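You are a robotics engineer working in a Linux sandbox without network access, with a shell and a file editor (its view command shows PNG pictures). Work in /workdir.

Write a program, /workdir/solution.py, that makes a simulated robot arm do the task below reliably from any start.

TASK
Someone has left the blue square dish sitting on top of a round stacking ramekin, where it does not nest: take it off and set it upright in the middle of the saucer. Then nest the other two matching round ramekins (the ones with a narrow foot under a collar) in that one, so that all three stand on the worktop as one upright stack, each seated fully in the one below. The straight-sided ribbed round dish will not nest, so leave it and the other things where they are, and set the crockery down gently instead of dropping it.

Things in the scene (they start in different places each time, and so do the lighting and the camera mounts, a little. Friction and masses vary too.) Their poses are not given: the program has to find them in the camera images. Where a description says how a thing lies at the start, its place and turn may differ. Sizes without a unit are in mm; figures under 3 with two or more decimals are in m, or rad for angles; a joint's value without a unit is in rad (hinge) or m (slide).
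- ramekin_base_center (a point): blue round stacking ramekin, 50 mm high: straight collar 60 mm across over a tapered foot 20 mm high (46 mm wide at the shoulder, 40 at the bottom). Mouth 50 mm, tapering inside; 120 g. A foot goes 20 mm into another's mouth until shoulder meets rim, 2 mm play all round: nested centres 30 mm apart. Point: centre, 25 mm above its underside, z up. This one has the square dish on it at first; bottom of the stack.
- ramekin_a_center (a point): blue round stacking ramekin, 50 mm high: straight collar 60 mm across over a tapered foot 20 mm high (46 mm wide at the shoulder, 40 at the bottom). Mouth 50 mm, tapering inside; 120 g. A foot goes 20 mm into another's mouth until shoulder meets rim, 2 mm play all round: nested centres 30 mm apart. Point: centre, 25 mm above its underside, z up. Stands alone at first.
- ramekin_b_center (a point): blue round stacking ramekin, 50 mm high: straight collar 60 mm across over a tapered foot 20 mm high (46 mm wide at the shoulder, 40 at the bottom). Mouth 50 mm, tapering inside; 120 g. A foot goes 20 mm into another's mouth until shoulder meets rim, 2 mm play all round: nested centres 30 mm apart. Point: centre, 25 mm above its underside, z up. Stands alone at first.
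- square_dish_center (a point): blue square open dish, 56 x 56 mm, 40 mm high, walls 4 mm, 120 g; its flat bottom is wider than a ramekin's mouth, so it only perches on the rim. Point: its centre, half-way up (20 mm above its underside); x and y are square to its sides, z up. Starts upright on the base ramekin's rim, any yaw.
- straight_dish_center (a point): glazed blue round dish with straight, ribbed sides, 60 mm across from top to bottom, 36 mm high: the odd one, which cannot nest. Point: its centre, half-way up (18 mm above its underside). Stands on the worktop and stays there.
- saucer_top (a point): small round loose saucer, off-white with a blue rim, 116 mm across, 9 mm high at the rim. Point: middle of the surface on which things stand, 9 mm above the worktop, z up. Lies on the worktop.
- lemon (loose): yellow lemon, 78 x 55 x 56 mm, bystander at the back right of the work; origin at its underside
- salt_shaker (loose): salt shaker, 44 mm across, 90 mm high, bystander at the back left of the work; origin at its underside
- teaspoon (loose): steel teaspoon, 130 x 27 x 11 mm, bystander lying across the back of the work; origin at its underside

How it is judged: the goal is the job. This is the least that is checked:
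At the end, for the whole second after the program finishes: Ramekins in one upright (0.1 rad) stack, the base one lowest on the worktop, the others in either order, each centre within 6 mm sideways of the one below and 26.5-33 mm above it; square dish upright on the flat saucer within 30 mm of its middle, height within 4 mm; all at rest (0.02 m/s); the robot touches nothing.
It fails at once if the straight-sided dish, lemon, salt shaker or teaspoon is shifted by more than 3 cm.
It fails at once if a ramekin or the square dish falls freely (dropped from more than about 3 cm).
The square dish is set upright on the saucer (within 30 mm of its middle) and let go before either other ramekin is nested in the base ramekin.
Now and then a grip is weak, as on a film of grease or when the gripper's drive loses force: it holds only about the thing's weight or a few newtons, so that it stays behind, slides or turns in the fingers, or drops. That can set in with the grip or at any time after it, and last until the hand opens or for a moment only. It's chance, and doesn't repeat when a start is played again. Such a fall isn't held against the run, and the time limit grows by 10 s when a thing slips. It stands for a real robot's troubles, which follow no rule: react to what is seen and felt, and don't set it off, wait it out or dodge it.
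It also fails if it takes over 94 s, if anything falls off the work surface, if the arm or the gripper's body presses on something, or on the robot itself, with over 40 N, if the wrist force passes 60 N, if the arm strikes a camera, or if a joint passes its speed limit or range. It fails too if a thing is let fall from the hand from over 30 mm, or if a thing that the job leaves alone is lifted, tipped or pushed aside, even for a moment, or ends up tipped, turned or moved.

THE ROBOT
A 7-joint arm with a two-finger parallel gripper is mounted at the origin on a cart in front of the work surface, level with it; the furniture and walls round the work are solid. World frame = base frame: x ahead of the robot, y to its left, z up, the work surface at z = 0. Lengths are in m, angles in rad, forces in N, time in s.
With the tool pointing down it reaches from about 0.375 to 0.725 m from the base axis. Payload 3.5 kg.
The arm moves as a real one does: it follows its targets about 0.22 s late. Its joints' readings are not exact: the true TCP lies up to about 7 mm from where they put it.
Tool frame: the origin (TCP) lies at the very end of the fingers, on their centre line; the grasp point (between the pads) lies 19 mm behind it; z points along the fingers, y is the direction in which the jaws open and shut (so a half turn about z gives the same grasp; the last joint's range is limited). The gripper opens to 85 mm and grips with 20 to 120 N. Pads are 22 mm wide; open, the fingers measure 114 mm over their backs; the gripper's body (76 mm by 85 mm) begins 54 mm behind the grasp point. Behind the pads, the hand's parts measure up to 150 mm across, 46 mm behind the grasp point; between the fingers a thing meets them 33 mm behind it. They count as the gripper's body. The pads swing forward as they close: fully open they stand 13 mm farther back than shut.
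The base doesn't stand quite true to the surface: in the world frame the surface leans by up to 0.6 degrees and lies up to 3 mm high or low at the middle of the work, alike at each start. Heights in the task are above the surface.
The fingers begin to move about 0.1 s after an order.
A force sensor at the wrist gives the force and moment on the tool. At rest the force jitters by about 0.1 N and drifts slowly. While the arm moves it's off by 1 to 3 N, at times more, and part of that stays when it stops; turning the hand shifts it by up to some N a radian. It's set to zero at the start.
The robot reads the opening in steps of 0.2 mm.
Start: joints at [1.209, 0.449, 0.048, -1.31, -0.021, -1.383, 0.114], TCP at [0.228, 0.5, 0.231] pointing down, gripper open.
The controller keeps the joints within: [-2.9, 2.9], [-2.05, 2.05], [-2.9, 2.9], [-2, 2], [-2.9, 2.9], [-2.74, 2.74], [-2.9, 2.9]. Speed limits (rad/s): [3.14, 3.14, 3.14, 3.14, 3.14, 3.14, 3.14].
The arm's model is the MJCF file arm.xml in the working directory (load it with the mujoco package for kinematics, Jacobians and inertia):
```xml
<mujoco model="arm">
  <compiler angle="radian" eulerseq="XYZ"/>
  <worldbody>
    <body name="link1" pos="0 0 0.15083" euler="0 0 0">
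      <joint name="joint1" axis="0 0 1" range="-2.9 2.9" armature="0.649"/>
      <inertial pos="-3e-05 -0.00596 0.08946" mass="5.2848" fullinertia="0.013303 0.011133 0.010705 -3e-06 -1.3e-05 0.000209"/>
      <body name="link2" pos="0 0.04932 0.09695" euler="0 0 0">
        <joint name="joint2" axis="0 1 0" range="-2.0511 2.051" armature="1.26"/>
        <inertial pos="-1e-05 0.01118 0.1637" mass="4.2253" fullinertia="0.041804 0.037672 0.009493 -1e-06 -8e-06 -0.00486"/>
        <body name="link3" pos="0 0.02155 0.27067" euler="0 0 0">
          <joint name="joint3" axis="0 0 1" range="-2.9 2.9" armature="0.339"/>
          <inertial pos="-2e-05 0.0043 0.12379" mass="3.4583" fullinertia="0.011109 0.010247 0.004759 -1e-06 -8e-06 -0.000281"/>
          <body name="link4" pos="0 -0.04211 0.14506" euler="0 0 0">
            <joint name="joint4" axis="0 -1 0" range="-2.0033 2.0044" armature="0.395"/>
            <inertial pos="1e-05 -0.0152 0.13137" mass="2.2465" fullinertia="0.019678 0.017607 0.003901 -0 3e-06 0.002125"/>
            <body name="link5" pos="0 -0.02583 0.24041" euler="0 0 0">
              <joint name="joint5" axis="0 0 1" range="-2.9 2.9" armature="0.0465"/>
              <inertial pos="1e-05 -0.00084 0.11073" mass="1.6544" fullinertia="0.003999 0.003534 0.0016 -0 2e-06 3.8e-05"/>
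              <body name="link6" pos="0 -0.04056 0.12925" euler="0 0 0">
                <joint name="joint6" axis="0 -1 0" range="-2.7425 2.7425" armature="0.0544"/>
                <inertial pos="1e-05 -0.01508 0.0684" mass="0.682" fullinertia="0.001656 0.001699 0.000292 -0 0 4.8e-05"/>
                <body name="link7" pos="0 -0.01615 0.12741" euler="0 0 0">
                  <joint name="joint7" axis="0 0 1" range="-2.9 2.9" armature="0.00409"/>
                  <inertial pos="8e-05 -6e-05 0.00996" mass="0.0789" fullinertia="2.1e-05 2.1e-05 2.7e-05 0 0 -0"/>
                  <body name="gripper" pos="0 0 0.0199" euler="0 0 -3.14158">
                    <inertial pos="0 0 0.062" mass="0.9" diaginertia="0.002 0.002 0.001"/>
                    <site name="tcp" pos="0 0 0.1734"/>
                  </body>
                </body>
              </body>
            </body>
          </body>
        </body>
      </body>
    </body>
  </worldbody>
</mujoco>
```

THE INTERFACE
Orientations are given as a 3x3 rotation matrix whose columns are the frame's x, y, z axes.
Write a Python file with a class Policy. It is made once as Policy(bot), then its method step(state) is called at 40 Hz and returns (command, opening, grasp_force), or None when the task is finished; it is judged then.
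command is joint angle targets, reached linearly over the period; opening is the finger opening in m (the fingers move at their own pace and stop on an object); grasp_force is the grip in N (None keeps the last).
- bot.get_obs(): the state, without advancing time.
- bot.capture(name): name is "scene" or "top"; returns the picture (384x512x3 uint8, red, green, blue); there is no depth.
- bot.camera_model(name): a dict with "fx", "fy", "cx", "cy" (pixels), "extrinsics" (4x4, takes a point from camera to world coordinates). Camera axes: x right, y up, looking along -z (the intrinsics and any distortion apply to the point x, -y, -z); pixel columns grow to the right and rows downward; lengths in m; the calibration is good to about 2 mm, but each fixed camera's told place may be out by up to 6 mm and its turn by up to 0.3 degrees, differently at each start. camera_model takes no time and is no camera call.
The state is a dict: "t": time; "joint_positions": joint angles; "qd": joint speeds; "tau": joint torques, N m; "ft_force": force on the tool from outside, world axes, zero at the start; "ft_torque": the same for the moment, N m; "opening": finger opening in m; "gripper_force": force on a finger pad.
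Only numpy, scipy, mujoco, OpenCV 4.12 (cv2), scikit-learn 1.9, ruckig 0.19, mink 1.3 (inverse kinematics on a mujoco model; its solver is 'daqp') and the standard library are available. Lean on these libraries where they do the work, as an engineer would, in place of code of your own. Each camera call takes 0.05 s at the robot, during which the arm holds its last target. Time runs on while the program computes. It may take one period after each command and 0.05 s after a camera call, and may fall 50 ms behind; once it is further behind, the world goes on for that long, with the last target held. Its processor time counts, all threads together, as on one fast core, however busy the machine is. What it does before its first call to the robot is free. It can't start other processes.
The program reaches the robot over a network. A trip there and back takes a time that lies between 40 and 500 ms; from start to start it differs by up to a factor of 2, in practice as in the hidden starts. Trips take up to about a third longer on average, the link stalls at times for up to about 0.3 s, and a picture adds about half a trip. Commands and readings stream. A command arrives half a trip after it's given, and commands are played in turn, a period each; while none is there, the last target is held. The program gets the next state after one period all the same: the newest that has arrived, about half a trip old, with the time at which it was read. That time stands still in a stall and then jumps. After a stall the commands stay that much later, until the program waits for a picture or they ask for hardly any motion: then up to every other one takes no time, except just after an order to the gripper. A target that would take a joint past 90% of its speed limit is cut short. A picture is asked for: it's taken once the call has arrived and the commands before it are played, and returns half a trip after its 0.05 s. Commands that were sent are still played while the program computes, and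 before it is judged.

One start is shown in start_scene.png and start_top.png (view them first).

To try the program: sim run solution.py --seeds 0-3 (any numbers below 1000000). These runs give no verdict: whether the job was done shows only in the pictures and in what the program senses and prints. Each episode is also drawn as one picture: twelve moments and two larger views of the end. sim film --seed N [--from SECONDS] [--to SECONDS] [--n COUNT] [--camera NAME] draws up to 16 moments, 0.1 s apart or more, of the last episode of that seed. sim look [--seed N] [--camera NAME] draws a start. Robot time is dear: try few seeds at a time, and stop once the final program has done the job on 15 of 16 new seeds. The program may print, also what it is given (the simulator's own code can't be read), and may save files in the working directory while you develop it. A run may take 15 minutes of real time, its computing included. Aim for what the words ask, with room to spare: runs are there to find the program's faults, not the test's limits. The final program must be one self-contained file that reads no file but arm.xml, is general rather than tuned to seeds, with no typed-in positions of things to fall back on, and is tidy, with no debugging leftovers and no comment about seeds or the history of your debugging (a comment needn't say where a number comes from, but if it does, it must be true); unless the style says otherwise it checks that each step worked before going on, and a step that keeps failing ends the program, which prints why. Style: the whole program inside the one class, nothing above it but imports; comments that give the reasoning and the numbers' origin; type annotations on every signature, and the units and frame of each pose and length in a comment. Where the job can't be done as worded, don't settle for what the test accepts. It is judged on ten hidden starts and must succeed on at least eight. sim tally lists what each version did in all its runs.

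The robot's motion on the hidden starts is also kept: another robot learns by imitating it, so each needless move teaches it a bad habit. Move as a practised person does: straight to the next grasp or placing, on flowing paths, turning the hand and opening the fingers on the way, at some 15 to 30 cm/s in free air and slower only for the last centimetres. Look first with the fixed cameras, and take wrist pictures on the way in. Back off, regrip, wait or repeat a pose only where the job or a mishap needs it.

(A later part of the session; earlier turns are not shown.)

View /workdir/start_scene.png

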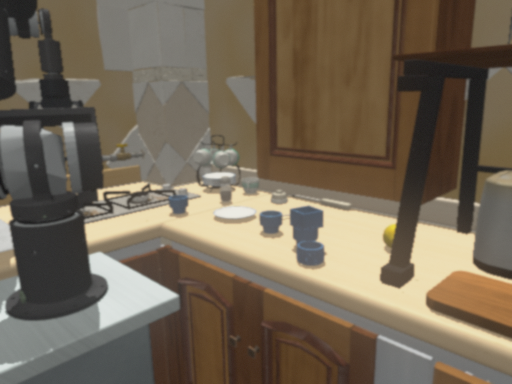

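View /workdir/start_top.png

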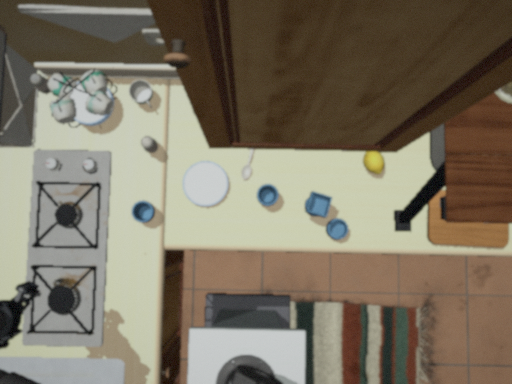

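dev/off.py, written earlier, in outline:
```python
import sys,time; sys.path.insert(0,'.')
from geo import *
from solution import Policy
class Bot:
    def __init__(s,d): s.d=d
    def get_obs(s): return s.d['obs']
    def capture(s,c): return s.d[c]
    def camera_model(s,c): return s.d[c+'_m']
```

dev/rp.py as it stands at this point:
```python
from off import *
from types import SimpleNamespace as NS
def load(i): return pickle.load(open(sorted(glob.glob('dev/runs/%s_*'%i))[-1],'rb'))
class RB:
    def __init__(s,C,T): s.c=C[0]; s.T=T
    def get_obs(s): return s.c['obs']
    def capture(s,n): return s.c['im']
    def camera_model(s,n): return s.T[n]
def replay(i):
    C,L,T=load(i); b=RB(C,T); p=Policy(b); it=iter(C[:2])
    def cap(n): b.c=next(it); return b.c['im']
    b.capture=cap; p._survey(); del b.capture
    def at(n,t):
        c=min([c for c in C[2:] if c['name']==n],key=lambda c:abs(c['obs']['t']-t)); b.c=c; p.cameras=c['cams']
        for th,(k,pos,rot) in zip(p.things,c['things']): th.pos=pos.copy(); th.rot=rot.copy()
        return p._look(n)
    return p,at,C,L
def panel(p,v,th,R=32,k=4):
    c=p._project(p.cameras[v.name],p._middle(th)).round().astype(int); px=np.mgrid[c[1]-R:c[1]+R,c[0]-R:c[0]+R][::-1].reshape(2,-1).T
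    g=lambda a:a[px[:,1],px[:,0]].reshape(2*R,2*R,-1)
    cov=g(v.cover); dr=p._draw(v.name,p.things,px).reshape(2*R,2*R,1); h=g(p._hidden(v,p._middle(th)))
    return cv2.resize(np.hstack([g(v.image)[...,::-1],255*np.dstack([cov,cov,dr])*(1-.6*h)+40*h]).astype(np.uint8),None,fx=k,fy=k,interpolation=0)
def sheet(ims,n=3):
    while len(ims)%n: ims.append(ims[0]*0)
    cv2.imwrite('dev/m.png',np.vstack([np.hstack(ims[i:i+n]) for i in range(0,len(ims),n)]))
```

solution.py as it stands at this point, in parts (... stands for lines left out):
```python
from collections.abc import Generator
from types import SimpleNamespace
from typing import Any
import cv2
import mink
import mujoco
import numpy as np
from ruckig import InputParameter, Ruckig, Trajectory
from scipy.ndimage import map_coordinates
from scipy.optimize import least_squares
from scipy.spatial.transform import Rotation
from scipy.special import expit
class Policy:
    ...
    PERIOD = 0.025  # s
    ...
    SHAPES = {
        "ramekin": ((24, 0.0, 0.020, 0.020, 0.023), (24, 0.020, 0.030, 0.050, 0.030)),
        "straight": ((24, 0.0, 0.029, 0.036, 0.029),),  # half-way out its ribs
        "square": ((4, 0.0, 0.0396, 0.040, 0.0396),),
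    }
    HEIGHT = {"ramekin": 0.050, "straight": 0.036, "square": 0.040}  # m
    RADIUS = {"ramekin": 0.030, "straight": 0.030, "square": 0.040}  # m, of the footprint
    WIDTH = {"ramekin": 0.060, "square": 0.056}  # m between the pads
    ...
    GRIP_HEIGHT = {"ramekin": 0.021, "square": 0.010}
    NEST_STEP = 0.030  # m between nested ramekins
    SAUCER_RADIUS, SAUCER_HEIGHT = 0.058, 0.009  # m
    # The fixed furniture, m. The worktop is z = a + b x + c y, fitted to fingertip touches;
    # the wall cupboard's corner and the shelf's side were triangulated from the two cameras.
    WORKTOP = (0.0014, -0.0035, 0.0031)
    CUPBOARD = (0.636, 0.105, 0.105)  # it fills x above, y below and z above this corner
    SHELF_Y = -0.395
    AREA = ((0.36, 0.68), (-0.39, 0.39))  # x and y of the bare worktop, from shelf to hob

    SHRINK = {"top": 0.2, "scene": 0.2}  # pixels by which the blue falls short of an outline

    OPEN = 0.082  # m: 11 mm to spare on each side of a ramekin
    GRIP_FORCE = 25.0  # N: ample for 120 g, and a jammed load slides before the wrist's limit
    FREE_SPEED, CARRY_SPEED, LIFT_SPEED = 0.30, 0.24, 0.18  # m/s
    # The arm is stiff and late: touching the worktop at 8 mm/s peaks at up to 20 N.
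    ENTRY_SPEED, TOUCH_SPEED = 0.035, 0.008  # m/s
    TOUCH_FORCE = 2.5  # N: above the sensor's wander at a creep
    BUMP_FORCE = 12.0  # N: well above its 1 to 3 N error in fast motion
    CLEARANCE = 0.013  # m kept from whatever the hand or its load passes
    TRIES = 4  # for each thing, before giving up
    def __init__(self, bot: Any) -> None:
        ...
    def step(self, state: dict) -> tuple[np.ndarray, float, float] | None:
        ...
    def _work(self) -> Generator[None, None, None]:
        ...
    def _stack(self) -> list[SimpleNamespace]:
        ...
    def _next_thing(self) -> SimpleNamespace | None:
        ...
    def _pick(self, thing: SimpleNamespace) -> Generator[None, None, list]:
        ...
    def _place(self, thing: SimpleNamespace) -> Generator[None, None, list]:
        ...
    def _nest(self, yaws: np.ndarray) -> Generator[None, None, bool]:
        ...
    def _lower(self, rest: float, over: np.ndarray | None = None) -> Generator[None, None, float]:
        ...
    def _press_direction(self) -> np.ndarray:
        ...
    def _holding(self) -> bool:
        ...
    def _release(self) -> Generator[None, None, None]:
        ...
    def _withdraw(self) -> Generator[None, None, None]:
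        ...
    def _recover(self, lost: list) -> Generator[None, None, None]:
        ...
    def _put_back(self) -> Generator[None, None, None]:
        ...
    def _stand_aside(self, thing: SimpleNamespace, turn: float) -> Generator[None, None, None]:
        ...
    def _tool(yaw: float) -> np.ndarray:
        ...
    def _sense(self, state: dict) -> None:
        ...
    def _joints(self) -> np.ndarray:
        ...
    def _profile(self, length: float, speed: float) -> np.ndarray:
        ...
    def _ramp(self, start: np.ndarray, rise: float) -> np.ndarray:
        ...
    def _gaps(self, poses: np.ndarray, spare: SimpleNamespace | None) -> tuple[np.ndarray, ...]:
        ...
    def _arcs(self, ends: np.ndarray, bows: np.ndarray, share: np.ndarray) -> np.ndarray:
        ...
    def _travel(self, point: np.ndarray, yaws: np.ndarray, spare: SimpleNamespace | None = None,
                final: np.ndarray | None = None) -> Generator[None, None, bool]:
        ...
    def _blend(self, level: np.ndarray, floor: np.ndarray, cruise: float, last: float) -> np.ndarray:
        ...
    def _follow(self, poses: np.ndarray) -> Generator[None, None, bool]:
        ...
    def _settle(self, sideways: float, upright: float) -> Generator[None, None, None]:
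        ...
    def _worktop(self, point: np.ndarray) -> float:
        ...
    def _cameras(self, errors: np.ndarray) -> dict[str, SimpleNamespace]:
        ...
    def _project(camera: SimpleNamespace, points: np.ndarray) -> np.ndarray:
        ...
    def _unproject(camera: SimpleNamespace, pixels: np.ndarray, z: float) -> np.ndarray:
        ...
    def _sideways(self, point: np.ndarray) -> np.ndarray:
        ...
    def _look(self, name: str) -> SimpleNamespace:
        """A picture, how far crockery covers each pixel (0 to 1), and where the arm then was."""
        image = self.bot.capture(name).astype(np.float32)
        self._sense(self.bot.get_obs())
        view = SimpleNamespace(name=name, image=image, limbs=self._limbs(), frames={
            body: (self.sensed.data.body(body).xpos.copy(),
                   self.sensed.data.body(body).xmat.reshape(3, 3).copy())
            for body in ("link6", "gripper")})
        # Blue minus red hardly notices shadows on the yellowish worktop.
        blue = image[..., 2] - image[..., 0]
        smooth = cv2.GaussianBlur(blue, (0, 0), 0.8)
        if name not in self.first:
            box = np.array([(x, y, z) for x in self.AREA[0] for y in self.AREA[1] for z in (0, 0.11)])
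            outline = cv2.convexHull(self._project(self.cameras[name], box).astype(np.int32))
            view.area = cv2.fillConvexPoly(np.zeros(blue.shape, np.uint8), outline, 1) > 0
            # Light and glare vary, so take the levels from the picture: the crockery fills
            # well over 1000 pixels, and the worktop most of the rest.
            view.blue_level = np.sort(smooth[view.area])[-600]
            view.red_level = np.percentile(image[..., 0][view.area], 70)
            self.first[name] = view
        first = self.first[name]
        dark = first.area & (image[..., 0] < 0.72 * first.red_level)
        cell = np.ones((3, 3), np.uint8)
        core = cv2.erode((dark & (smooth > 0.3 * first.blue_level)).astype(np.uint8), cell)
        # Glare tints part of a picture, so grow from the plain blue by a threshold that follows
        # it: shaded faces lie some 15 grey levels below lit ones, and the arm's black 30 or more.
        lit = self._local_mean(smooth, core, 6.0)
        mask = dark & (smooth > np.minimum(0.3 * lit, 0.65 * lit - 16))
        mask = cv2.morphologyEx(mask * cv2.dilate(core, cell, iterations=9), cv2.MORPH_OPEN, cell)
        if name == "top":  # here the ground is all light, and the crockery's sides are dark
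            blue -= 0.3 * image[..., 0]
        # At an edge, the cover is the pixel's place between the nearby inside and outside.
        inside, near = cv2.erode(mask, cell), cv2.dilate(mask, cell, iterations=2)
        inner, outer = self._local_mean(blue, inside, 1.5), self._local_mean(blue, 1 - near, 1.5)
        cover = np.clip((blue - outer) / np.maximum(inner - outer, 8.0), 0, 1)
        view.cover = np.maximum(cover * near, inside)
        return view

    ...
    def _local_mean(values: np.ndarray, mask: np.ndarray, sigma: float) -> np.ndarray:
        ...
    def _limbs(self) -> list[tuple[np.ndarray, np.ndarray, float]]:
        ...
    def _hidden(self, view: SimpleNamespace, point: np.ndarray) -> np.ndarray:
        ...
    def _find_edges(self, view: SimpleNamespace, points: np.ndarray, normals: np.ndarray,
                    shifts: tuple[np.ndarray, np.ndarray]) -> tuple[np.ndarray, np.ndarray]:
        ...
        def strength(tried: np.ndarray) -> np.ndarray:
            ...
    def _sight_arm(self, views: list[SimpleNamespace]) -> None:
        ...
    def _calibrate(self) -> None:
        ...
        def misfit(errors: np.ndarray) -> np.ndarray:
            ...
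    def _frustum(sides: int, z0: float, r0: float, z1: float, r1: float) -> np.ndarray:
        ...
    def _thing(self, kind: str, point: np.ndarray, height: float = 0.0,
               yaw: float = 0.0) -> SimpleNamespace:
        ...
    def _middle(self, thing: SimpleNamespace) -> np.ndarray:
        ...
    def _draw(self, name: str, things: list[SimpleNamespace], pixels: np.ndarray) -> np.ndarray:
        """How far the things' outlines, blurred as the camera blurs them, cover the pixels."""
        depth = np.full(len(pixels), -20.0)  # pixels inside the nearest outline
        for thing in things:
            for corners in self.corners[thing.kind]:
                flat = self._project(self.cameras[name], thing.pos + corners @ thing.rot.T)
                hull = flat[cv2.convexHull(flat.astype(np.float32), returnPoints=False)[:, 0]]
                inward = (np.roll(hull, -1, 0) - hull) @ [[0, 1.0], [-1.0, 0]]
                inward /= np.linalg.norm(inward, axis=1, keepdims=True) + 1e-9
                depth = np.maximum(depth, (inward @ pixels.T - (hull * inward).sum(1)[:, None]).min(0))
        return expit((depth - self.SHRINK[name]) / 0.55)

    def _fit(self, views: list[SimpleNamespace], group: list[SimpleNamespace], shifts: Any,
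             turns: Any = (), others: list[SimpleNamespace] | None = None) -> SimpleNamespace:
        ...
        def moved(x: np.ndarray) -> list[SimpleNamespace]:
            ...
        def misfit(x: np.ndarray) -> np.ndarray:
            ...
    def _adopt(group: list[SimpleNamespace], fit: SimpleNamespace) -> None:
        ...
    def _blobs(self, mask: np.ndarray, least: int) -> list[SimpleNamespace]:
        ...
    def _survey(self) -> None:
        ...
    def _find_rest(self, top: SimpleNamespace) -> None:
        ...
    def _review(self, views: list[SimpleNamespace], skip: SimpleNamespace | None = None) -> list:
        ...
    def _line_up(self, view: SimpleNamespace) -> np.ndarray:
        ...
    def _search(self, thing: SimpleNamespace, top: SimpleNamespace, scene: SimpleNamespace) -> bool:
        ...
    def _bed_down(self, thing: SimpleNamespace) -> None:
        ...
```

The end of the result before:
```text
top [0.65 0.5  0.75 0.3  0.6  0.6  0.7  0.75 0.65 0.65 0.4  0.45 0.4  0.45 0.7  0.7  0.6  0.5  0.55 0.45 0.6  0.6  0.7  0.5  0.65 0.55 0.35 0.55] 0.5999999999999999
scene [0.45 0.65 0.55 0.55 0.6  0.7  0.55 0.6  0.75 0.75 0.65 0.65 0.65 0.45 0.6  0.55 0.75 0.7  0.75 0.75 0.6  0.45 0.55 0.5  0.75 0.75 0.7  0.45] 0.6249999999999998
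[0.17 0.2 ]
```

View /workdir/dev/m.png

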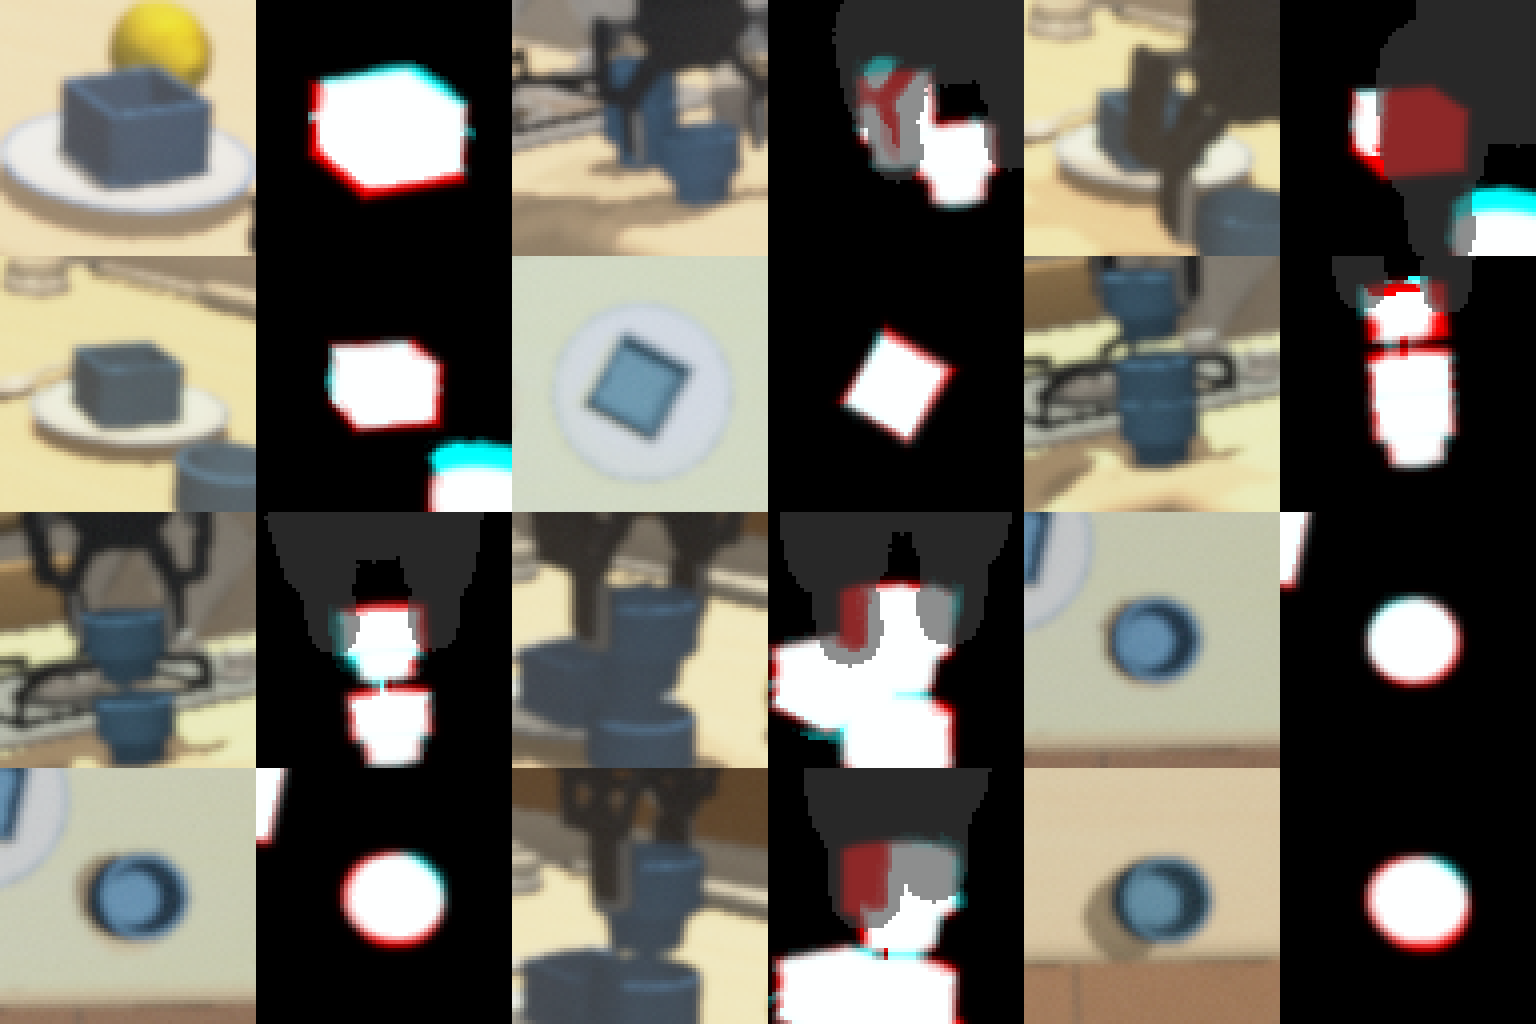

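```bash
cd /workdir; python - <<'E'
s=open('solution.py').read()
s=s.replace('''SHRINK = {"top": 0.2, "scene": 0.2}  # pixels by which the blue falls short of an outline''','''SHRINK = 0.6  # pixels by which the blue falls short of the true outline, fitted in pictures''').replace("self.SHRINK[name]","self.SHRINK").replace("for z in (0, 0.11)","for z in (0, 0.17)")
open('solution.py','w').write(s)
s=open('dev/rp.py').read()
s=s.replace("th.pos=pos.copy();","th.kind=k; th.pos=pos.copy();").replace("        return p._look(n)","        p.ramekins=[t for t in p.things[2:] if t.kind=='ramekin']\n        return p._look(n)")
open('dev/rp.py','w').write(s)
E
cat > dev/cal1.py <<'E'
from rp import *
out=[]
for f in sorted(glob.glob('dev/runs/*')):
    i=f.split('/')[-1].split('_')[0]
    if f!=sorted(glob.glob('dev/runs/%s_*'%i))[-1]: continue
    p,at,C,L=replay(i); D=dict(id=i,told=p.told,ties=p.ties,marks=[],held=[],placed=[])
    first=[(t.kind,p._middle(t).copy(),p._project(p.cameras['top'],p._middle(t))) for t in p.things]
    p._calibrate=lambda:None
    op=np.array([l[3] for l in L]); T=np.array([l[0]['t'] for l in L])
    rel=[k for k in range(1,len(L)) if op[k]>0 and op[k-1]==0]; clo=[k for k in range(1,len(L)) if op[k]==0 and op[k-1]>0]
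    tend=T[rel[2]] if len(rel)>2 else 99
    if i=='404638': tend=T[rel[1]]
    for c in C[2:]:
        t=c['obs']['t']; q=c['obs']['joint_positions']
        if t>tend: break
        v=at(c['name'],t); p.marks=[]; p._sight_arm([v])
        if abs(c['obs']['qd']).max()<.05: D['marks']+=[(m[0],q,m[2]) for m in p.marks]
        P=fk(q)[0]; k=max([k for k in clo if T[k]<t],default=None)
        if k is None: continue
        def pick(k):
            qp=L[k+1][0]['joint_positions']; return qp,min(first[1:],key=lambda f:np.linalg.norm(f[1]-fk(qp)[0]))
        if v.name=='scene' and t-T[k]>1 and op[min(np.searchsorted(T,t),len(T)-1)]==0:
            h=min(p.ramekins,key=lambda r:np.linalg.norm(r.pos-P)); fit=p._fit([v],[h],[p._sideways(h.pos),[0,0,1]])
            if fit.sure and fit.misfit<.05: D['held'].append((*pick(k),q,p._project(p.cameras['scene'],p._middle(fit.group[0]))))
        if t>T[rel[0]]:
            fit=p._fit([v],[p.dish],np.eye(3)[:2] if v.name=='top' else [p._sideways(p.dish.pos),[0,0,1]],[0,0,1] if v.name=='top' else ())
            if fit.grip>6 and fit.misfit<.04 and v.name not in [x[0] for x in D['placed']]: D['placed'].append((v.name,*pick(clo[0]),L[rel[0]][0]['joint_positions'],p._project(p.cameras[v.name],p._middle(fit.group[0]))))
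    out.append(D); print(i,len(D['marks']),len(D['held']),len(D['placed']))
pickle.dump(out,open('dev/cal.pkl','wb'))
E
cat > dev/cal2.py <<'E'
from off import *
from scipy.optimize import least_squares
from types import SimpleNamespace as NS
np.set_printoptions(precision=2,suppress=True,linewidth=220)
DS=pickle.load(open('dev/cal.pkl','rb')); sp=np.tile(np.repeat([.0035,.003],3),2); pr=Policy._project; un=Policy._unproject
def res(D,e,g,show=False):
    dq=g[:7]*.004; K=Policy._cameras(NS(told=D['told']),e*sp); r={'prior':[e]}
    F=lambda q,b=None:fk(q+dq,b)
    dz=g[9]*.003
    r['tie']=[(pr(K['scene'],un(K['top'],a,z+dz))-b)/.25 for a,b,z in D['ties']]
    r['mt']=[];r['ms']=[];r['held']=[];r['pt']=[];r['ps']=[]
    for n,q,px in D['marks']:
        if n=='top': o,R=F(q,'link6'); r['mt'].append((pr(K[n],o+R@[g[7]*.001,.04056+g[8]*.0007,0])-px)/.3)
        else: o,R=F(q,'gripper'); r['ms'].append((pr(K[n],o+R[:,2]*.015)-px)[:1]/.3)
    def load(qp,f,q):
        o,R=F(qp); h=R.T@(un(K['top'],f[2],f[1][2]+dz)-o); h[1]=0; o,R=F(q); return o+R@h
    for qp,f,q,px in D['held']: r['held'].append((pr(K['scene'],load(qp,f,q))-px)/[.35,.6])
    for n,qp,f,q,px in D['placed']: r['pt' if n=='top' else 'ps'].append((pr(K[n],load(qp,f,q))-px)/([.35,.35] if n=='top' else [.35,.8]))
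    return r
cat=lambda r:np.concatenate([x for v in r.values() for x in v])
def solve(free):
    def f(x):
        g=np.zeros(10); g[free]=x[:len(free)]
        return np.concatenate([g]+[cat(res(D,e,g)) for D,e in zip(DS,x[len(free):].reshape(-1,12))])
    s=least_squares(f,np.zeros(len(free)+12*len(DS)),loss='soft_l1',f_scale=2,xtol=1e-3,ftol=1e-4); g=np.zeros(10); g[free]=s.x[:len(free)]
    print('cost',s.cost,'dq mrad',g[:7]*4,'wrist',g[7:9],'dz',g[9]*3,'sd',np.sqrt(np.diag(np.linalg.inv(s.jac.T@s.jac)))[:len(free)])
    R=[res(D,e,g) for D,e in zip(DS,s.x[len(free):].reshape(-1,12))]
    for k in R[0]:
        a=np.array([x for r in R for x in r[k]]); print('  ',k,len(a),'mean',a.mean(0),'sd',a.std(0))
    return g
solve([9]); g=solve(list(range(10)))
E
export OMP_NUM_THREADS=1 OPENBLAS_NUM_THREADS=1; python dev/cal1.py && python dev/cal2.py
```

```text
380167 10 0 1
381317 10 2 2
389099 9 0 2
390986 10 2 2
404638 6 0 2
405950 10 2 2
406223 10 1 2
406820 9 2 1
cost 95.9715193344399 dq mrad [0. 0. 0. 0. 0. 0. 0.] wrist [0. 0.] dz 0.3919045322077872 sd [0.34]
   prior 8 mean [ 0.05 -0.2   0.47 -0.47 -0.4  -1.39  0.34 -0.44 -0.25  0.17  0.13 -1.02] sd [0.78 0.47 0.77 0.78 0.65 0.84 0.37 0.34 0.4  0.57 0.62 0.62]
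   tie 32 mean [-0.12 -0.08] sd [0.53 0.73]
   mt 32 mean [-0.12  0.1 ] sd [0.69 0.73]
   ms 42 mean [0.02] sd [0.81]
   held 9 mean [0.92 0.34] sd [0.74 0.85]
   pt 8 mean [ 0.24 -0.14] sd [0.91 1.17]
   ps 6 mean [0.11 1.28] sd [1.2  0.61]
cost 64.219279519173 dq mrad [ 3.51 -4.49  1.9  -3.2   7.96 -1.92  0.05] wrist [ 0.43 -0.28] dz 1.4416454290548018 sd [0.56 0.58 0.7  0.49 0.79 0.69 1.   0.54 0.73 0.4 ]
   prior 8 mean [ 0.02 -0.19 -0.07  0.06 -0.06  0.12  0.17 -0.09  0.1  -0.04 -0.08 -0.25] sd [0.85 0.41 0.86 0.66 0.54 0.77 0.37 0.31 0.42 0.5  0.38 0.57]
   tie 32 mean [-0.02 -0.08] sd [0.46 0.7 ]
   mt 32 mean [-0.02  0.05] sd [0.63 0.62]
   ms 42 mean [0.01] sd [0.76]
   held 9 mean [0.24 0.4 ] sd [0.46 0.75]
   pt 8 mean [-0.2  -0.05] sd [0.66 0.5 ]
   ps 6 mean [-0.07  1.1 ] sd [0.62 0.51]
```

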